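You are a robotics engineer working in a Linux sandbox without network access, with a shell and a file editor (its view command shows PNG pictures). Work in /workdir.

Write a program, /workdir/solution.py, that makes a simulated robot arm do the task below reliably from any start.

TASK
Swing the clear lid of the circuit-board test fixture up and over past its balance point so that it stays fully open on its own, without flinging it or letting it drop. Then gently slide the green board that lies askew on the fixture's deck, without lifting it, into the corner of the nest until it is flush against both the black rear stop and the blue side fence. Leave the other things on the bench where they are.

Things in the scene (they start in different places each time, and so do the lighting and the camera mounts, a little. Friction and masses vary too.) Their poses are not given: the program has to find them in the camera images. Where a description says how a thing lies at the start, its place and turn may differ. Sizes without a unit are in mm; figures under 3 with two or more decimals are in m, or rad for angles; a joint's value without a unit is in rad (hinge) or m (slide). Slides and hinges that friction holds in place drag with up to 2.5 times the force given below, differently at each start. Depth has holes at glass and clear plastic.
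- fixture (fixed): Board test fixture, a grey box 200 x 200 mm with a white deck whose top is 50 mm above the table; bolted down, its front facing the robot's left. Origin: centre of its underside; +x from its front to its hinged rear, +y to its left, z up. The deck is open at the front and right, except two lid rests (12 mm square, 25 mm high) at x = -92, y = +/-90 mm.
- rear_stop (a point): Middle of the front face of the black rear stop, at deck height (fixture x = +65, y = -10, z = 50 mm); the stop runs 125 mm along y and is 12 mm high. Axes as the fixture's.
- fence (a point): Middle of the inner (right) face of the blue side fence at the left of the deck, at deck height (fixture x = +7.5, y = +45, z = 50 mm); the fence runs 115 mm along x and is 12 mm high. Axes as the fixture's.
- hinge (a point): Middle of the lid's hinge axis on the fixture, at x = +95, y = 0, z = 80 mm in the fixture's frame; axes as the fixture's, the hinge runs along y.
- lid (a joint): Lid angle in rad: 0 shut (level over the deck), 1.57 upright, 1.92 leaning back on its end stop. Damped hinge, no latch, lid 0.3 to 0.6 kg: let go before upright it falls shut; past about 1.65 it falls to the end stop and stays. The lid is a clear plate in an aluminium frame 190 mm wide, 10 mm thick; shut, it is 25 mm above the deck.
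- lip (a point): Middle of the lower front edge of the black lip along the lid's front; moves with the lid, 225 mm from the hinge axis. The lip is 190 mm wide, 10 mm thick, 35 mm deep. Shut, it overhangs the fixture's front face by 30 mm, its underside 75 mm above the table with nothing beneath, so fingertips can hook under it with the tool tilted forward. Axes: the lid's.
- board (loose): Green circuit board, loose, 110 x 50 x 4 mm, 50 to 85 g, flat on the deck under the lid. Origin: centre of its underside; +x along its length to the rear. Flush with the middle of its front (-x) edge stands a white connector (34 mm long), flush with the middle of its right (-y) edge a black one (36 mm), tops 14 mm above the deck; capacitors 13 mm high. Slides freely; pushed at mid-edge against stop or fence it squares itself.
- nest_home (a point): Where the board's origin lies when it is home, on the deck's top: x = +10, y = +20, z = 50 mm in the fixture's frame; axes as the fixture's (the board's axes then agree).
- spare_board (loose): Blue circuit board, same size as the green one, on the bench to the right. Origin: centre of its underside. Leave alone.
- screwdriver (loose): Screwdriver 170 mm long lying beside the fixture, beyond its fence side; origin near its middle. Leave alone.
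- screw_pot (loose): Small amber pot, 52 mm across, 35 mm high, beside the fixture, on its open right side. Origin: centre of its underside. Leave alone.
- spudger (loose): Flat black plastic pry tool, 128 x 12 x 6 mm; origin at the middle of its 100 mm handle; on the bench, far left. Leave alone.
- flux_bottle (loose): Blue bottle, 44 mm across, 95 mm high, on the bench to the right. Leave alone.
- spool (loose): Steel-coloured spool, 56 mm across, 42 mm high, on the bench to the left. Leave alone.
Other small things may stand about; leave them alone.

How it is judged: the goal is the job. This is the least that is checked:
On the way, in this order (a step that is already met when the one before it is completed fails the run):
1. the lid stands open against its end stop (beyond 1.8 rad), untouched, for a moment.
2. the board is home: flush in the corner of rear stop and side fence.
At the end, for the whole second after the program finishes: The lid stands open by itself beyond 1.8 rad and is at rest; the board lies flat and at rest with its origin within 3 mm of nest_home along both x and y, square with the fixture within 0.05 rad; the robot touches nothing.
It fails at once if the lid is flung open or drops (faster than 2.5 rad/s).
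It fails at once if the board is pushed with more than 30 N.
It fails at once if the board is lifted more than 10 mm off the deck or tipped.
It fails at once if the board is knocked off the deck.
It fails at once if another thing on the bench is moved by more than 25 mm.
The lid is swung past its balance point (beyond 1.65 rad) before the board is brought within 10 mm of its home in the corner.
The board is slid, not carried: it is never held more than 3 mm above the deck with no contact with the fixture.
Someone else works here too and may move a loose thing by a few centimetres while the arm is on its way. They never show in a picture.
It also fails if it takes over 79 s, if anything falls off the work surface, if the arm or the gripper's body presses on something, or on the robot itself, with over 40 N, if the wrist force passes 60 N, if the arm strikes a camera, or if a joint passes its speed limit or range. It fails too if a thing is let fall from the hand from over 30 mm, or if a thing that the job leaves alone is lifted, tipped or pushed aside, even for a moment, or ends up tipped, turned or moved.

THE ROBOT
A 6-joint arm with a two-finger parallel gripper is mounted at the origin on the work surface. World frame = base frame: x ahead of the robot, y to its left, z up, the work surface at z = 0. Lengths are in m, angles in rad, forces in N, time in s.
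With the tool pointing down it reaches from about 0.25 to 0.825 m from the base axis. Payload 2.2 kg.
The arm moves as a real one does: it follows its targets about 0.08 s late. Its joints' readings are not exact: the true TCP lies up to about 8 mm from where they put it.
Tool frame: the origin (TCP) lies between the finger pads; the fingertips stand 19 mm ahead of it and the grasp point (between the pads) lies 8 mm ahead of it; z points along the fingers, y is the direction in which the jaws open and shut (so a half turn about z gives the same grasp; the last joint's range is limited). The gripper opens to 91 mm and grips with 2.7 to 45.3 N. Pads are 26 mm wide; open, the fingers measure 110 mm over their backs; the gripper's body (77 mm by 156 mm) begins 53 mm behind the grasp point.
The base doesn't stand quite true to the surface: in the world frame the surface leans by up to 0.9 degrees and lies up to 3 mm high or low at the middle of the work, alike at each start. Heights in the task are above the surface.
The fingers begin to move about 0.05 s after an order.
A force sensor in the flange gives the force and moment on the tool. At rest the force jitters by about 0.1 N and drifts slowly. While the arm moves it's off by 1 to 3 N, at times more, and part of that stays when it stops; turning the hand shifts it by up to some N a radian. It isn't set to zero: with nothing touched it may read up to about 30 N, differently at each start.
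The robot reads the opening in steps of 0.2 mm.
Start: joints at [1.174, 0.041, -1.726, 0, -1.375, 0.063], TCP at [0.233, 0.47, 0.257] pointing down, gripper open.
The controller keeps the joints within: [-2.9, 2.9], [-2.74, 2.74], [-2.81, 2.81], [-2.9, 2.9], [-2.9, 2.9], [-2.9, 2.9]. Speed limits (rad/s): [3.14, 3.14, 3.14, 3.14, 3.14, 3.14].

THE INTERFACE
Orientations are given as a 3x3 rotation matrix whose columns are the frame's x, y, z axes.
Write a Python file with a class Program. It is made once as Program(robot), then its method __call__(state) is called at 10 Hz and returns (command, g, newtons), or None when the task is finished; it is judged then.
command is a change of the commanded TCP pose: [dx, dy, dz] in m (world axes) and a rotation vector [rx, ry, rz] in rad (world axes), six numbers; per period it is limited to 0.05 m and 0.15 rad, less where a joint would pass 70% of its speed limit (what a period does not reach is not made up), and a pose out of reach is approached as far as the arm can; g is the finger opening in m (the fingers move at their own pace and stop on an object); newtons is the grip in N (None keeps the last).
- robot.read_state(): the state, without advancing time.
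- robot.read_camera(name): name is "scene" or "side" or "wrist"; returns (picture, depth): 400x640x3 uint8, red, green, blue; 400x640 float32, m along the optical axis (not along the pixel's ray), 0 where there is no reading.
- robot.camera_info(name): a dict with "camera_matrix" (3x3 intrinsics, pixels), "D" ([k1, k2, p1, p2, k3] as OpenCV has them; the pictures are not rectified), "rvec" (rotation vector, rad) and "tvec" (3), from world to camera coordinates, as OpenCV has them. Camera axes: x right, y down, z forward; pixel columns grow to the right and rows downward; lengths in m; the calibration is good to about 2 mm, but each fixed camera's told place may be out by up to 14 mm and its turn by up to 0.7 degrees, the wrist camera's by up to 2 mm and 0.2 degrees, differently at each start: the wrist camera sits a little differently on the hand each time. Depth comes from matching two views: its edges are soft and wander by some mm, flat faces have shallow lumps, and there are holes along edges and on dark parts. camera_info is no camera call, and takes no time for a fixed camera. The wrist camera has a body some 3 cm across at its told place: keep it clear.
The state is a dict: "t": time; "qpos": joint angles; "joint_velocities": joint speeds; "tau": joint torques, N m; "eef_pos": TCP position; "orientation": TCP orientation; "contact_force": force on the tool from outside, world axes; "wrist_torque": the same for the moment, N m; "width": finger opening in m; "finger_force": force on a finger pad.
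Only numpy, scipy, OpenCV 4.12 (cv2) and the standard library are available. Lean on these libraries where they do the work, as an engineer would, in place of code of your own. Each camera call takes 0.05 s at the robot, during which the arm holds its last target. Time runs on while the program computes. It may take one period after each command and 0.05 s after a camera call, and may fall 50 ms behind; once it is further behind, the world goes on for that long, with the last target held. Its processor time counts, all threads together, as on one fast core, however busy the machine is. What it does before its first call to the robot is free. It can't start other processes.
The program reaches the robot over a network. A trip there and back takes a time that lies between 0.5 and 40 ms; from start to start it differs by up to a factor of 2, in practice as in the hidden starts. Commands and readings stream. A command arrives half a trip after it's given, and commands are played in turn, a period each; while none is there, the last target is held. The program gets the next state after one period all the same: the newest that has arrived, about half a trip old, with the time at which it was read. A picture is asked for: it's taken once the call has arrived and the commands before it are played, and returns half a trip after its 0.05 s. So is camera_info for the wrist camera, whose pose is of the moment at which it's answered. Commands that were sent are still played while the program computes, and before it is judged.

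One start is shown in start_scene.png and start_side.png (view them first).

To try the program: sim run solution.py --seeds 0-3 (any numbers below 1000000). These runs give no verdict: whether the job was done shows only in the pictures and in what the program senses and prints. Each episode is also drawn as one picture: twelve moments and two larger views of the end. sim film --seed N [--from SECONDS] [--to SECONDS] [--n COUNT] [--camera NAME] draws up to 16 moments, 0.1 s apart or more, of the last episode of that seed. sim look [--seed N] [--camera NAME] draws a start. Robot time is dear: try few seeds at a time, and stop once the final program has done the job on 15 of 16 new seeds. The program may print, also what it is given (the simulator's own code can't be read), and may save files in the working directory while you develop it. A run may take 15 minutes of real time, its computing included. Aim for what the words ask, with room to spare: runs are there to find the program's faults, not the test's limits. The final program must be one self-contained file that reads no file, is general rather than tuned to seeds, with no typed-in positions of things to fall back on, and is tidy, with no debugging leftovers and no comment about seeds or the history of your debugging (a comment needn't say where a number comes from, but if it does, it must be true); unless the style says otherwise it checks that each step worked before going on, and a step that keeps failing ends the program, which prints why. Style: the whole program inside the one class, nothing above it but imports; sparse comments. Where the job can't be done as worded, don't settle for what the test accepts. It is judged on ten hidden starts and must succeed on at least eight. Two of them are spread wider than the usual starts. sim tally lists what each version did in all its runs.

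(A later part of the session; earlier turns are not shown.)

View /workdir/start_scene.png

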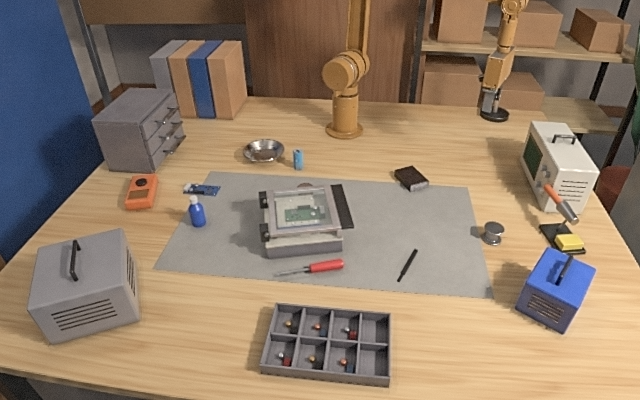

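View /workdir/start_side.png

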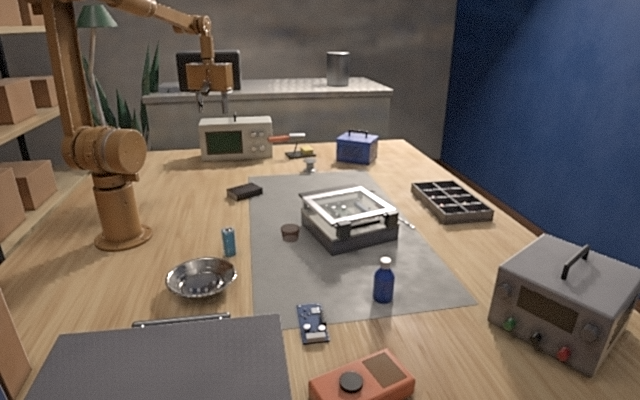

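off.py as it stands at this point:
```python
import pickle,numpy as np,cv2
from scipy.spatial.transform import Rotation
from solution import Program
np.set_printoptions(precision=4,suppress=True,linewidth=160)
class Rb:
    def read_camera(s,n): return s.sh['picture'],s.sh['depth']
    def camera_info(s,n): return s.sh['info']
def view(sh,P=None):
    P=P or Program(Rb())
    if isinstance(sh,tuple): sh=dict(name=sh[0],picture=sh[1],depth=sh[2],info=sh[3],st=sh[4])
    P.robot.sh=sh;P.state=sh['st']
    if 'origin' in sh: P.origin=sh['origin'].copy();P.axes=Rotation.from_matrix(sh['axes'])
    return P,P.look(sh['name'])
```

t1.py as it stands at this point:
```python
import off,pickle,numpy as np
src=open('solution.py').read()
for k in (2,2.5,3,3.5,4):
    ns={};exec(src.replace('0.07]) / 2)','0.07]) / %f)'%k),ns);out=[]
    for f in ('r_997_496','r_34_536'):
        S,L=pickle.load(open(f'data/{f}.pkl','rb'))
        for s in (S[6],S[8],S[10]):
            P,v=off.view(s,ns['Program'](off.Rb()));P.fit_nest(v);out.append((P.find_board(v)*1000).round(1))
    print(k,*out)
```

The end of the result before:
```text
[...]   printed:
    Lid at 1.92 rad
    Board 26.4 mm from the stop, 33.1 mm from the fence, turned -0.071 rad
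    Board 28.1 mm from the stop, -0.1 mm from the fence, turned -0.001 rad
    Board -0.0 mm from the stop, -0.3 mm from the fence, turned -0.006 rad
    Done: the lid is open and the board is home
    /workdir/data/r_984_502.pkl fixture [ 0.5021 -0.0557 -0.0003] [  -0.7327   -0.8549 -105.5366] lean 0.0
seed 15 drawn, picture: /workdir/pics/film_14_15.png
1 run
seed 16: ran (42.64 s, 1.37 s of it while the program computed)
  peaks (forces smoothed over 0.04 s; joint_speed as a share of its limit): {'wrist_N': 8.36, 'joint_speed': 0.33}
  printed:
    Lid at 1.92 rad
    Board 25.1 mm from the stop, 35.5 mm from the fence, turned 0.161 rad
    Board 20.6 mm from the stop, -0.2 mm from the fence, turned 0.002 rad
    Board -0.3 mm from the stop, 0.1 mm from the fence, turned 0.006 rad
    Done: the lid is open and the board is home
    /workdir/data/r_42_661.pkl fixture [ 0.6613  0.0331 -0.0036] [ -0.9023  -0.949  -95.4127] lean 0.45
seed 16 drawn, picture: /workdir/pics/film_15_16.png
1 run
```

```bash
cd /workdir; sim film --seed 16 --from 5 --to 17 --n 12 --camera scene; cat solution.py
```

View /workdir/pics/film_15_16.png

```text
picture: /workdir/pics/part_0_16.png
import cv2
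import numpy as np
from scipy.optimize import least_squares
from scipy.spatial.transform import Rotation


class Program:
    """Guides the fixture's lid onto its end stop, then nudges the board into the nest."""

    # Fixture frame, metres.
    DECK = 0.050
    LID_TOP = 0.085
    HINGE = np.array([0.095, 0.0, 0.080])
    LIP_RADIUS = 0.225
    LID_OUTLINE = (-0.128, 0.0845, 0.095)  # front, rear, half width
    LID_PANE = (-0.0745, 0.0685, 0.079)
    FENCE_CENTRE = np.array([0.0075, 0.051])
    FENCE_HALF = np.array([0.0575, 0.006])
    FENCE_TOP = 0.062
    BOARD_HALF = np.array([0.055, 0.025])
    BOARD_TOP = 0.054
    HOME = np.array([0.010, 0.020])
    FLUSH = 0.0005
    OVERVIEW = np.array([-0.02, -0.045, 0.24])

    # Robot.
    SHOULDER = np.array([0.0, 0.0, 0.249])
    WRIST_TO_TCP = 0.282
    EASY_REACH = 0.85
    TIP = 0.019
    PUSH_OPENING = 0.008
    PUSHER_HALF = np.array([0.015, 0.013])
    OPEN = 0.09
    GRIP = 25.0
    PERIOD = 0.1

    class Failure(Exception):
        pass

    def __init__(self, robot):
        self.robot = robot
        self.state = self.target = self.turn = None
        self.steps = self.job()
        self.opening = self.OPEN
        self.origin, self.axes = np.zeros(3), Rotation.identity()
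        self.lean = 0.0
        self.rays = {}

    def __call__(self, state):
        self.state = state
        try:
            return next(self.steps, None)
        except self.Failure as why:
            print(f"Stopped at {state['t']:.1f} s: {why}")
            return None

    def job(self):
        self.target = np.array(self.state["eef_pos"])
        self.turn = Rotation.from_matrix(self.state["orientation"])
        yield from self.find_fixture()
        yield from self.open_lid()
        yield from self.seat_board()

    # ---- Motion; poses are in the fixture's frame ----

    @staticmethod
    def hand(tilt=0.0):
        """Fingers down and tilted to the rear, jaws along x, camera on the fence side."""
        down = Rotation.from_matrix([[0, 1, 0], [1, 0, 0], [0, 0, -1]])
        return Rotation.from_euler("y", -tilt) * down

    def local(self, points):
        return (points - self.origin) @ self.axes.as_matrix()

    def commanded(self):
        return self.local(self.target), self.axes.inv() * self.turn

    def loaded(self, rest, limit):
        """Whether the force has changed since `rest` by more than turning the hand explains."""
        now = self.state
        change = (now["contact_force"] @ now["orientation"]
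                  - rest["contact_force"] @ rest["orientation"])
        turned = Rotation.from_matrix(now["orientation"] @ rest["orientation"].T).magnitude()
        return np.linalg.norm(change) > limit + 18 * turned

    def command(self, position, turn):
        position, turn = self.origin + self.axes.apply(position), self.axes * turn
        change = np.r_[position - self.target, (turn * self.turn.inv()).as_rotvec()]
        self.target, self.turn = position, turn
        return change, self.opening, self.GRIP

    def wait(self, seconds):
        for _ in range(round(seconds / self.PERIOD)):
            yield np.zeros(6), self.opening, self.GRIP

    def ramp(self, seconds):
        count = max(2, int(np.ceil(seconds / self.PERIOD)))
        share = np.arange(1, count + 1) / count
        return share * share * (3 - 2 * share)

    def move(self, position, turn=None, speed=0.2, limit=15.0):
        """Straight move; returns False if a contact cut it short."""
        start, turned = self.commanded()
        path = np.asarray(position) - start
        spin = np.zeros(3) if turn is None else (turn * turned.inv()).as_rotvec()
        seconds = 0.2 + max(np.linalg.norm(path) / speed, np.linalg.norm(spin) / 0.8)
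        rest = self.state
        for share in self.ramp(seconds):
            if self.loaded(rest, limit):
                return False
            yield self.command(start + share * path, Rotation.from_rotvec(share * spin) * turned)
        return True

    def travel(self, position, turn=None, speed=0.2):
        if not (yield from self.move(position, turn, speed)):
            raise self.Failure("the hand met something on a free move")

    # ---- Vision ----

    def look(self, name):
        picture, depth = self.robot.read_camera(name)
        info = self.robot.camera_info(name)
        if name not in self.rays:
            pixels = np.indices(depth.shape, float)[::-1].reshape(2, -1).T
            flat = cv2.undistortPoints(pixels[:, None].copy(), info["camera_matrix"], info["D"])
            self.rays[name] = np.c_[flat[:, 0], np.ones(len(flat))].reshape(*depth.shape, 3)
        turn = cv2.Rodrigues(np.asarray(info["rvec"], float))[0]
        eye = -turn.T @ info["tvec"]
        rays = self.rays[name] @ turn
        return {"picture": picture, "valid": depth > 0, "eye": eye, "rays": rays, "info": info,
                "points": eye + rays * depth[..., None]}

    def fit_plane(self, points, bands):
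        """Coefficients of z = a x + b y + c for the dominant, nearly level plane."""
        if len(points) < 200:
            raise self.Failure("too few depth readings on a surface")
        points = points[::1 + len(points) // 8000]
        basis = np.c_[points[:, :2], np.ones(len(points))]
        plane = np.array([0.0, 0.0, np.median(points[:, 2])])
        for band in bands:
            near = np.abs(basis @ plane - points[:, 2]) < band
            plane = np.linalg.lstsq(basis[near], points[near, 2], rcond=None)[0]
        return plane

    @staticmethod
    def above(points, plane):
        return points[..., 2] - points[..., :2] @ plane[:2] - plane[2]

    @staticmethod
    def relative(xy, pose):
        cos, sin = np.cos(pose[2]), np.sin(pose[2])
        return (xy - pose[:2]) @ np.array([[cos, -sin], [sin, cos]])

    @staticmethod
    def outside(xy, box):
        """Signed distance to a (front, rear, half width) rectangle."""
        front, rear, half = box
        x, y = xy[..., 0], xy[..., 1]
        return np.maximum(np.maximum(front - x, x - rear), np.abs(y) - half)

    def bench(self, view):
        """Points within the arm's reach, and the table's plane among them."""
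        points = view["points"][view["valid"]]
        reach = np.hypot(points[:, 0], points[:, 1])
        points = points[(points[:, 0] > 0.15) & (reach < 1.0) & (np.abs(points[:, 2]) < 0.15)]
        table = self.fit_plane(points[points[:, 2] < 0.04], (0.02, 0.012, 0.008, 0.005, 0.004))
        return points, table

    def spot_lid(self, view):
        """Best match of the shut lid's ring to what stands at its height: score, pose, table."""
        points, table = self.bench(view)
        ring = points[np.abs(self.above(points, table) - self.LID_TOP + 0.003) < 0.012]
        cell, half, size = 0.005, 36, 400
        grid = np.zeros((size, size), np.float32)
        grid[tuple(np.round(ring[:, :2] / cell + size / 2).astype(int).clip(0, size - 1).T)] = 1
        grid = cv2.morphologyEx(grid, cv2.MORPH_CLOSE, np.ones((3, 3)))[size // 2:]
        offsets = np.moveaxis(np.indices((2 * half + 1,) * 2) - half, 0, -1) * cell
        best = (-np.inf, None, table)
        for yaw in -np.pi / 2 + np.radians(np.arange(-60, 61, 3)):
            xy = self.relative(offsets, np.array([0, 0, yaw]))
            out, pane = self.outside(xy, self.LID_OUTLINE), self.outside(xy, self.LID_PANE)
            frame = (out < 0) & (pane > 0)
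            clear = (pane < -0.008) | ((out > 0.008) & (out < 0.03))
            kernel = frame / frame.sum() - 2 * clear / clear.sum()
            scores = cv2.filter2D(grid, -1, kernel.astype(np.float32))
            _, score, _, (column, row) = cv2.minMaxLoc(scores)
            if score > best[0]:
                best = (score, np.array([row * cell, (column - size / 2) * cell, yaw]), table)
        return best

    def fit_lid(self, view):
        """Fits the lid's outline and pane in a close view; returns whether they matched."""
        _, pose, table = self.spot_lid(view)
        height = self.above(view["points"], table)
        inside = self.outside(self.relative(view["points"][..., :2], pose), self.LID_OUTLINE) < 0.02
        top = view["valid"] & inside & (np.abs(height - self.LID_TOP) < 0.008)
        if top.sum() < 2000:
            return False
        level = np.median(height[top])
        top = (top & (np.abs(height - level) < 0.004)).astype(np.uint8)
        top = cv2.morphologyEx(top, cv2.MORPH_CLOSE, np.ones((5, 5)))
        top = cv2.morphologyEx(top, cv2.MORPH_OPEN, np.ones((3, 3)))
        rays = view["rays"][cv2.morphologyEx(top, cv2.MORPH_GRADIENT, np.ones((3, 3))) > 0]
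        normal = np.r_[-table[:2], 1]
        along = (table[2] + level - view["eye"] @ normal) / (rays @ normal)
        edge = (view["eye"] + rays * along[:, None])[:, :2]

        def misfit(pose):
            xy = self.relative(edge, pose)
            out, pane = self.outside(xy, self.LID_OUTLINE), self.outside(xy, self.LID_PANE)
            return np.where(np.abs(out) < np.abs(pane), out, pane)

        for scale in (0.004, 0.0015):
            pose = least_squares(misfit, pose, loss="cauchy", f_scale=scale, x_scale=[1, 1, 10]).x
        if np.mean(np.abs(misfit(pose)) < 0.003) < 0.55:
            return False
        self.set_frame(pose, table + [0, 0, level - self.LID_TOP], self.LID_TOP)
        return True

    def set_frame(self, pose, table, seen_at=0.0):
        up = np.r_[-table[:2], 1] / np.linalg.norm(np.r_[-table[:2], 1])
        left = np.cross(up, [np.cos(pose[2]), np.sin(pose[2]), 0])
        left /= np.linalg.norm(left)
        self.axes = Rotation.from_matrix(np.c_[np.cross(left, up), left, up])
        self.origin = np.r_[pose[:2], table @ np.r_[pose[:2], 1] + seen_at] - seen_at * up

    def find_fixture(self):
        score, pose, table = max((self.spot_lid(self.look(name)) for name in ("scene", "side")),
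                                 key=lambda match: match[0])
        if score < 0.3:
            raise self.Failure("the fixed cameras do not show the fixture")
        self.set_frame(pose, table)
        for rise in (0.0, 0.05, -0.03):
            yield from self.travel(self.OVERVIEW + [0, 0, rise], self.hand(), speed=0.3)
            yield from self.wait(0.4)
            if self.fit_lid(self.look("wrist")):
                return
        raise self.Failure("the wrist camera does not show the shut lid")

    # ---- Lid ----

    def cage(self, angle, back=0.0):
        """Tool pose and opening that carry the lip's lower edge on the front finger.

        The hand keeps its tilt until the lid has come into line with it; from there it turns
        with the lid and the rear finger closes in, ready to take the weight past upright.
        """
        hook_tilt, wide, narrow, bite = np.radians(48), 0.054, 0.015, 0.020
        in_line = np.pi / 2 - hook_tilt
        tilt = np.pi / 2 - np.interp(angle, [in_line - 0.15, in_line + 0.25, np.pi],
                                     [in_line, in_line + 0.25, np.pi])
        opening = np.interp(angle, [0.5, 1.15], [wide, narrow])
        edge = self.HINGE + Rotation.from_euler("y", angle).apply([-self.LIP_RADIUS, 0, -0.005])
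        turn = self.hand(tilt)
        depth = bite - np.interp(angle, [0, 0.5], [0, 0.002]) - back
        position = edge + turn.apply([0, opening / 2, depth - self.TIP])
        return position, turn * Rotation.from_euler("y", self.lean), opening

    def choose_lean(self, angles):
        """Leans the hand in the plane of its pads until the wrist is within easy reach."""
        for self.lean in np.linspace(0, 0.45, 10):
            poses = [self.cage(angle, back=0.06) for angle in angles]
            wrists = [at - turn.apply([0, 0, self.WRIST_TO_TCP]) for at, turn, _ in poses]
            if np.linalg.norm(wrists - self.local(self.SHOULDER), axis=1).max() < self.EASY_REACH:
                return

    def swing(self, start, end):
        """Carries the lid along its arc; returns the angle reached."""
        rest, angle = self.state, start
        for share in self.ramp(0.5 + abs(end - start) / 0.3):
            if end > start and self.loaded(rest, 22):
                break
            angle = start + share * (end - start)
            position, turn, self.opening = self.cage(angle)
            yield self.command(position, turn)
        return angle

    def open_lid(self):
        below, handover = -0.05, 1.86
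        self.choose_lean(np.linspace(below, handover, 8))
        for _ in range(3):
            outside, turn, self.opening = self.cage(below, back=0.05)
            waiting = outside + [0, 0, 0.07]
            yield from self.travel(waiting, turn)
            yield from self.travel(outside)
            yield from self.wait(0.2)
            angle = below
            if (yield from self.move(self.cage(below)[0], speed=0.05, limit=8)):
                angle = yield from self.swing(below, handover)
            if angle > 1.75:
                yield from self.release_lid(angle)
            else:
                yield from self.swing(angle, below)
                yield from self.travel(outside, speed=0.1)
                yield from self.travel(waiting)
            self.opening = self.OPEN
            yield from self.travel(self.OVERVIEW, self.hand())
            yield from self.wait(0.4)
            view = self.look("wrist")
            if self.lid_is_open(view):
                return
            if not self.fit_lid(view):
                raise self.Failure("the lid is neither fully open nor shut")
        raise self.Failure("the lid would not open")

    def release_lid(self, angle):
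        """Parts the fingers slowly, so that the lid rides the rear one down to its stop."""
        yield from self.wait(0.2)
        for self.opening in np.linspace(self.opening, 0.06, 12):
            yield from self.wait(self.PERIOD)
        yield from self.wait(0.2)
        clear = self.cage(angle, back=0.05)[0]
        yield from self.travel(clear, speed=0.1)
        yield from self.travel([0.0, -0.02, clear[2]], self.hand())

    def lid_is_open(self, view):
        x, y, z = (self.local(view["points"][view["valid"]]) - self.HINGE).T
        radius = np.hypot(x, z)
        rails = (np.abs(np.abs(y) - 0.087) < 0.006) & (x > -0.01) & (z > 0.05) & (radius < 0.22)
        if rails.sum() < 100:
            return False
        angle = np.median(np.arctan2(z[rails], -x[rails]) + 0.005 / radius[rails])
        print(f"Lid at {angle:.2f} rad")
        return angle > 1.82

    # ---- Board ----

    def find_patch(self, view, channel, height, half):
        """Pose of the green (1) or blue (2) rectangle that lies level at a known height."""
        rays, eye = view["rays"] @ self.axes.as_matrix(), self.local(view["eye"])
        xy = (eye + rays * ((height - eye[2]) / rays[..., 2:]))[..., :2]
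        on_bench = view["valid"] & (self.local(view["points"])[..., 2] < self.DECK - 0.015)
        region = (self.outside(xy, (-0.13, 0.075, 0.1)) < 0) & ~on_bench
        colour = view["picture"] * (170 / np.median(view["picture"][self.on_deck(view)], axis=0))
        tinted = colour.max(axis=-1) > 1.1 * colour[..., 0] + 5
        tints = []
        for own in (channel, 3 - channel):
            pure = region & tinted & (colour.argmax(axis=-1) == own)
            if pure.sum() < 300:
                return None
            tints.append(np.median(colour[pure], axis=0))
        # A channel mix blind to grey and to the other tint keeps edges true where colours bleed.
        unmix = np.cross(np.ones(3), tints[1])
        shade = np.clip(colour.sum(axis=-1) / tints[0].sum(), 0.3, 1)
        share = cv2.blur((colour @ unmix / (tints[0] @ unmix) / shade).astype(np.float32), (3, 3))
        mask = region & (share > 0.33)
        mask = cv2.morphologyEx(mask.astype(np.uint8), cv2.MORPH_OPEN, np.ones((3, 3)))
        if not mask.any():
            return None
        _, labels, stats, _ = cv2.connectedComponentsWithStats(cv2.dilate(mask, np.ones((5, 5))))
        mask[labels != 1 + np.argmax(stats[1:, cv2.CC_STAT_AREA])] = 0
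        centre, size, degrees = cv2.minAreaRect(xy[mask > 0].astype(np.float32))
        if np.abs(np.sort(size)[::-1] - 2 * half).max() > 0.008:
            return None
        yaw = np.radians((degrees + 90 * (size[0] > size[1])) % 180 - 90)
        edge = xy[cv2.morphologyEx(mask, cv2.MORPH_GRADIENT, np.ones((3, 3))) > 0]
        box = (-half[0], half[0], half[1])
        fit = least_squares(lambda pose: self.outside(self.relative(edge, pose), box),
                            np.r_[centre, yaw], loss="cauchy", f_scale=0.001, x_scale=[1, 1, 20])
        return self.sharpen(view, np.dstack([colour[..., 0], share]), fit.x, height, half)

    def sharpen(self, view, layers, pose, height, half):
        """Refines a patch's pose on the crisp steps in brightness where it borders the deck."""
        spots, normals = [], []
        for normal in np.array([[1, 0], [-1, 0], [0, 1], [0, -1]]):
            extent = np.abs(normal[::-1]) @ half - 0.001
            for along in np.arange(-extent, extent, 0.001):
                spots.append(normal * half + along * normal[::-1])
                normals.append(normal)
        spots, normals = np.array(spots), np.array(normals)
        offsets = np.linspace(-0.003, 0.003, 25)
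        probes = spots[:, None] + offsets[:, None] * normals[:, None]
        probes = self.relative(probes, np.array([0, 0, -pose[2]])) + pose[:2]
        world = self.origin + self.axes.apply(np.insert(probes.reshape(-1, 2), 2, height, axis=1))
        lens = [view["info"][key] for key in ("rvec", "tvec", "camera_matrix", "D")]
        pixels = cv2.projectPoints(world, *lens)[0].reshape(probes.shape).astype(np.float32)
        red, share = np.moveaxis(cv2.remap(layers, pixels, None, cv2.INTER_LINEAR), -1, 0)
        steps = np.gradient(np.log(red + 20), axis=1)
        peaks = (steps > 0.4 * steps.max(axis=1, keepdims=True)) & (steps >= np.roll(steps, -1, 1))
        first = peaks.argmax(axis=1)
        good = (share[:, 3] > 0.3) & (red[:, -3:].min(axis=1) > red[:, 3] + 35) & (first > 3)
        edge, spots, normals = probes[good, first[good]], spots[good], normals[good]

        def misfit(trial):
            errors = np.sum((self.relative(edge, trial) - spots) * normals, axis=1)
            return np.r_[errors, 0.3 * (trial - pose) * [1, 1, half[0]]]

        return least_squares(misfit, pose, loss="soft_l1", f_scale=0.0003, x_scale=[1, 1, 20]).x

    def on_deck(self, view):
        points = self.local(view["points"])
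        deck = (view["valid"] & (np.abs(points[..., :2]).max(axis=-1) < 0.095)
                & (np.abs(points[..., 2] - self.DECK) < 0.004))
        if deck.sum() < 2000:
            raise self.Failure("the deck is not where it should be")
        return deck

    def fit_nest(self, view):
        """Ties the fixture's frame to the deck and the fence as this view shows them."""
        deck = self.fit_plane(self.local(view["points"][self.on_deck(view)]), (0.002, 0.0015))
        self.origin = self.origin + self.axes.apply([0, 0, deck[2] - self.DECK])
        fence = self.find_patch(view, 2, self.FENCE_TOP, self.FENCE_HALF)
        if fence is None:
            return False
        centre = self.origin + self.axes.apply(np.r_[fence[:2], 0])
        self.axes = self.axes * Rotation.from_euler("z", fence[2])
        self.origin = centre - self.axes.apply(np.r_[self.FENCE_CENTRE, 0])
        return True

    def find_board(self, view):
        return self.find_patch(view, 1, self.BOARD_TOP, self.BOARD_HALF)

    def survey(self):
        """The board's pose, seen from straight above the fence."""
        for x, z in ((0.0, 0.14), (-0.03, 0.20), (0.0, 0.24)):
            yield from self.travel([x, -0.032, z], self.hand())
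            yield from self.wait(0.4)
            view = self.look("wrist")
            board = self.find_board(view) if self.fit_nest(view) else None
            if board is not None:
                return board
        raise self.Failure("the wrist camera does not show both board and fence")

    def push_start(self, board, axis):
        """Where the fingers come down: just off the middle of the front (0) or right (1) edge."""
        inward = Rotation.from_euler("z", board[2]).as_matrix()[:2, axis]
        start = board[:2] - self.BOARD_HALF[axis] * inward
        start[axis] -= (np.abs(inward) @ self.PUSHER_HALF + 0.007) / inward[axis]
        start[0] = min(start[0], 0.004)  # keeps the gripper's body off the open lid
        return start

    def push(self, board, axis, recheck):
        """Slides the board along one of the fixture's axes: "firm", "loose" or "moved"."""
        low, near, high = self.DECK + self.TIP + np.array([0.006, 0.018, 0.028])
        start = self.push_start(board, axis)
        yield from self.travel(np.r_[start, high], self.hand())
        yield from self.wait(0.3)
        if recheck:
            again = self.find_board(self.look("wrist"))
            if again is None or (np.abs(again - board) > [0.004, 0.004, 0.1]).any():
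                return "moved"
        yield from self.travel(np.r_[start, near], speed=0.05)
        firm = False
        if (yield from self.move(np.r_[start, low], speed=0.012, limit=5)):
            yield from self.wait(0.2)
            firm = yield from self.press(axis)
            yield from self.wait(0.2)
            backed_off = self.commanded()[0] - 0.008 * np.eye(3)[axis]
            yield from self.move(backed_off, speed=0.03, limit=np.inf)
            yield from self.wait(0.2)
        yield from self.move(np.r_[self.commanded()[0][:2], high], speed=0.1, limit=np.inf)
        return "firm" if firm else "loose"

    def press(self, axis):
        """Advances, creeping over the last millimetres; returns whether the board resisted."""
        position, turn = self.commanded()
        seated = self.HOME[axis] - self.BOARD_HALF[axis] - self.PUSHER_HALF[axis]
        direction = self.axes.as_matrix()[:, axis]
        rest = self.state["contact_force"]
        while position[axis] < seated + 0.008:
            change = self.state["contact_force"] - rest
            if -change @ direction > 4.5:
                return True
            if np.linalg.norm(change) > 9:
                break
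            speed = np.clip(1.5 * (seated - position[axis] - 0.002), 0.004, 0.01)
            position[axis] += speed * self.PERIOD
            yield self.command(position, turn)
        return False

    def seat_board(self):
        self.opening = self.PUSH_OPENING
        axis, outcome, felt = None, None, set()
        while True:
            board = yield from self.survey()
            gaps = self.HOME - board[:2]
            print(f"Board {1000 * gaps[0]:.1f} mm from the stop, {1000 * gaps[1]:.1f} mm from "
                  f"the fence, turned {board[2]:.3f} rad")
            if abs(board[2]) < 0.02 and np.abs(gaps).max() < 0.002:
                # A gap close to what the camera can resolve is settled by touch.
                if outcome == "firm":
                    felt.add(axis)
                doubtful = [side for side in (0, 1) if gaps[side] > self.FLUSH and side not in felt]
                if not doubtful:
                    print("Done: the lid is open and the board is home")
                    return
                axis = doubtful[0]
            else:
                felt.clear()
                along_fence = abs(board[2]) < 0.04 and gaps[1] < 0.003
                axis = 0 if along_fence and gaps[0] > self.FLUSH else 1
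            if self.state["t"] > 65:
                raise self.Failure("the board would not seat in the time allowed")
            outcome = yield from self.push(board, axis, recheck=outcome != "moved")
```

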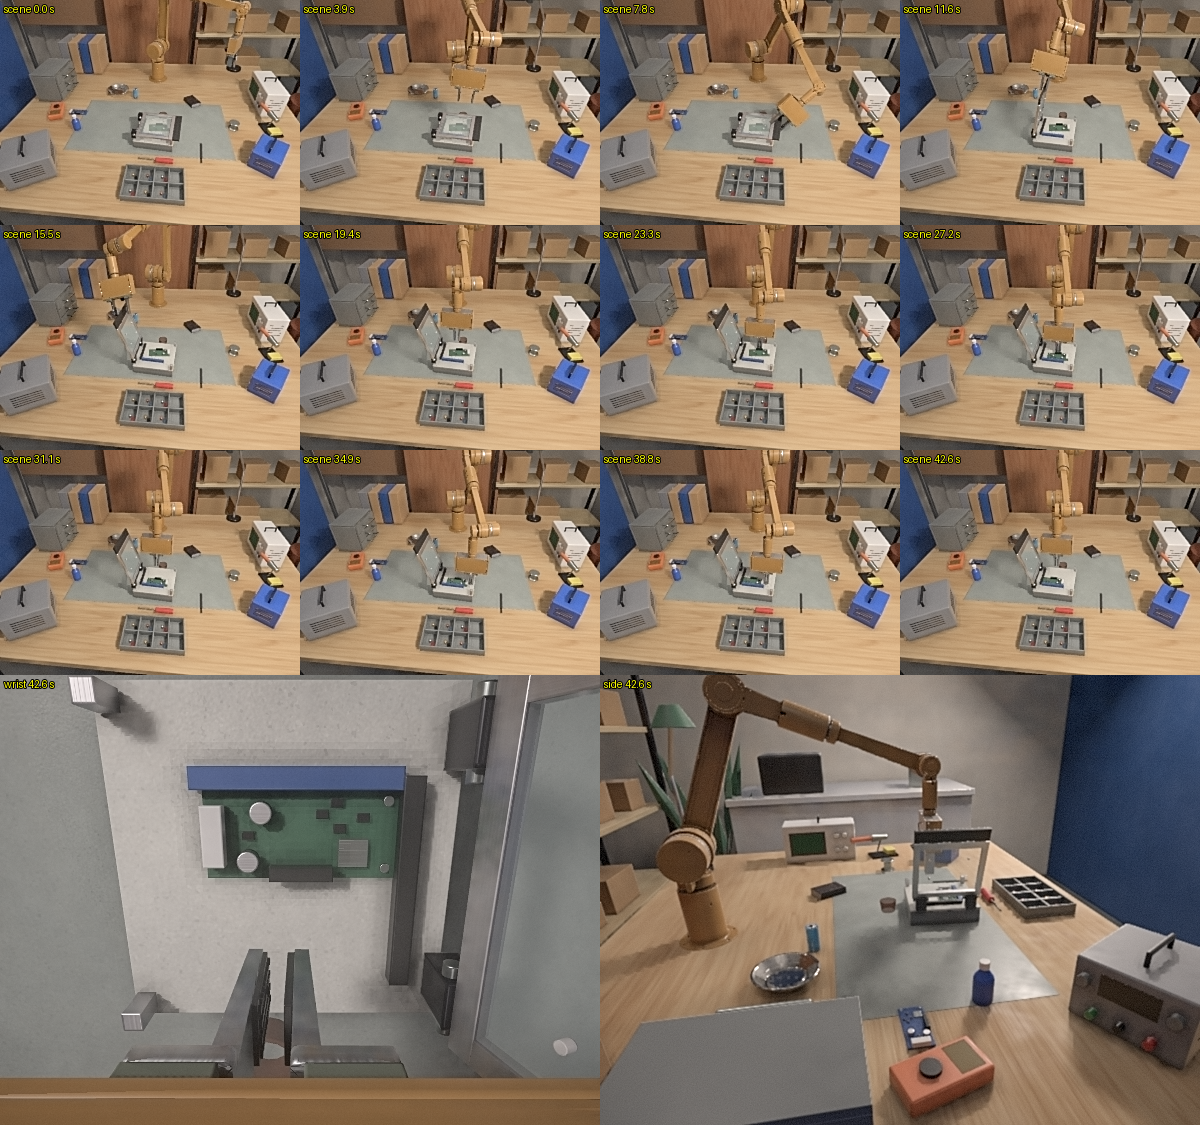

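```bash
cd /workdir; python3 - <<'E'
s=open('solution.py').read()
def rep(a,b):
    global s
    assert s.count(a)==1,a
    s=s.replace(a,b)
rep('''        on_bench = view["valid"] & (self.local(view["points"])[..., 2] < self.DECK - 0.015)
        region = (self.outside(xy, (-0.13, 0.075, 0.1)) < 0) & ~on_bench
''','''        off_level = view["valid"] & (np.abs(self.local(view["points"])[..., 2] - height) > 0.025)
        region = (self.outside(xy, (-0.13, 0.075, 0.1)) < 0) & ~off_level
''')
rep('''        for x, z in ((0.0, 0.14), (-0.03, 0.20), (0.0, 0.24)):
            yield from self.travel([x, -0.032, z], self.hand())''','''        for position in ([0.0, -0.032, 0.14], [-0.04, -0.045, 0.19], [0.0, -0.075, 0.19]):
            yield from self.travel(position, self.hand())''')
rep("seen from straight above the fence.","seen from above the fence; other viewpoints are tried if that fails.")
rep('["t"] > 65','["t"] > 64')
rep("# A channel mix blind to grey and to the other tint keeps edges true where colours bleed.","# A mix of the channels that is blind both to grey and to the other tint.")
open('solution.py','w').write(s)
E
python3 - <<'E'
import off,pickle,numpy as np,glob
src=open('solution.py').read().replace("        if rails.sum() <","        print('rails',rails.sum(),end=' ')\n        if rails.sum() <").replace("        if np.mean(np.abs(misfit","        print('inl %.2f'%np.mean(np.abs(misfit(pose)) < 0.003),end=' ')\n        if np.mean(np.abs(misfit")
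ns={};exec(src,ns)
for f in 'r_997_496 r_34_536 r_984_502 r_42_661 r_95_578 r_959_562'.split():
    S,L=pickle.load(open(f'data/{f}.pkl','rb'))
    mk=lambda s:off.view(s,ns['Program'](off.Rb()))
    for s in S[:2]:
        P,v=mk(s);print('%.2f'%P.spot_lid(v)[0],end=' ')
    P,v=mk(S[2]);P.fit_lid(v);o=P.origin.copy();Q=P.local(v['points'])
    print('vs fence',(P.local(S[-1]['origin'])*1000).round(1),end=' ')
    v['valid']&=~((Q[...,0]<-.095)&(Q[...,2]>.06));print(P.fit_lid(v),((P.origin-o)*1000).round(1),end=' ')
    P,v=mk(S[3]);P.lid_is_open(v)
E
cat > askew.py <<'E'
Dev = Program
class Program(Dev):
    def seat_board(s):
        s.opening = s.PUSH_OPENING
        b = yield from s.survey()
        sg = 1 if b[2] > 0 else -1
        R = Rotation.from_euler('z', b[2]).as_matrix()[:2, :2]
        p = b[:2] + R @ [-0.04*sg, 0.025] + [0, 0.024]
        if sg > 0 and p[0] < -0.066 or p[1] < 0.028:
            d = [0, -0.033, 0]
        else:
            p = b[:2] + R @ [0.04*sg, -0.025] + [0, -0.024]; d = [0, 0.028, 0]
        if p[0] > .012: p[0] = .012
        print('knock', b, p, d)
        yield from s.travel(np.r_[p, .1]); yield from s.travel(np.r_[p, .0705], speed=.015); yield from s.wait(.3)
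        yield from s.move(np.r_[p, .0705] + d, speed=.015, limit=6)
        yield from s.wait(.3)
        yield from s.move(s.commanded()[0] - .2*np.array(d), speed=.03)
        yield from s.travel(s.commanded()[0] + [0, 0, .03])
        yield from super().seat_board()
E
cat solution.py devtail.py askew.py > dev_askew.py; sim run dev_askew.py --seeds 2; sim run dev_askew.py --seeds 16
```

```text
0.85 0.82 inl 0.80 vs fence [-0.2 -1.7  0. ] inl 0.66 True [-0.   0.   0.1] rails 3550 Lid at 1.92 rad
0.85 0.81 inl 0.83 vs fence [-0.4 -0.4  0.2] inl 0.68 True [0.  0.1 0.1] rails 3546 Lid at 1.92 rad
0.84 0.81 inl 0.83 vs fence [-0.5 -1.2  0.1] inl 0.67 True [0.  0.1 0.1] rails 3569 Lid at 1.92 rad
0.86 0.69 inl 0.80 vs fence [-0.8 -0.6  0.3] inl 0.49 False [0. 0. 0.] rails 3681 Lid at 1.92 rad
0.87 0.82 inl 0.83 vs fence [-1.2 -0.2  0.1] inl 0.68 True [0.  0.  0.1] rails 3549 Lid at 1.92 rad
0.83 0.81 inl 0.81 vs fence [-0.5 -1.5 -0.1] inl 0.64 True [0.1 0.1 0. ] rails 3710 Lid at 1.92 rad
seed 2: ran (47.82 s, 1.48 s of it while the program computed)
  peaks (forces smoothed over 0.04 s; joint_speed as a share of its limit): {'wrist_N': 16.5, 'joint_speed': 0.31}
  printed:
    Lid at 1.92 rad
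    knock [-0.0173 -0.0031 -0.1968] [-0.0614 -0.0438] [0, 0.028, 0]
    Board 27.1 mm from the stop, 23.2 mm from the fence, turned -0.196 rad
    Board 32.0 mm from the stop, -0.3 mm from the fence, turned -0.000 rad
    Board 0.6 mm from the stop, -0.4 mm from the fence, turned -0.004 rad
    Done: the lid is open and the board is home
    /workdir/data/r_997_496.pkl fixture [ 0.4963 -0.0762 -0.0015] [  -0.5908   -0.9855 -103.9889] lean 0.0
seed 2 drawn, picture: /workdir/pics/film_16_2.png
1 run
seed 16: ran (53.46 s, 1.68 s of it while the program computed)
  peaks (forces smoothed over 0.04 s; joint_speed as a share of its limit): {'wrist_N': 8.39, 'joint_speed': 0.25}
  printed:
    Lid at 1.92 rad
    knock [-0.0155 -0.0155  0.1593] [-0.059   0.0269] [0, -0.033, 0]
    Board 20.3 mm from the stop, 50.6 mm from the fence, turned 0.456 rad
    Board 20.4 mm from the stop, 50.9 mm from the fence, turned 0.453 rad
    Board 7.6 mm from the stop, 0.1 mm from the fence, turned 0.003 rad
    Board -0.3 mm from the stop, -0.1 mm from the fence, turned 0.001 rad
    Done: the lid is open and the board is home
    /workdir/data/r_42_661.pkl fixture [ 0.6611  0.033  -0.0036] [ -0.9045  -0.947  -95.2826] lean 0.0
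seed 16 drawn, picture: /workdir/pics/film_17_16.png
1 run
```

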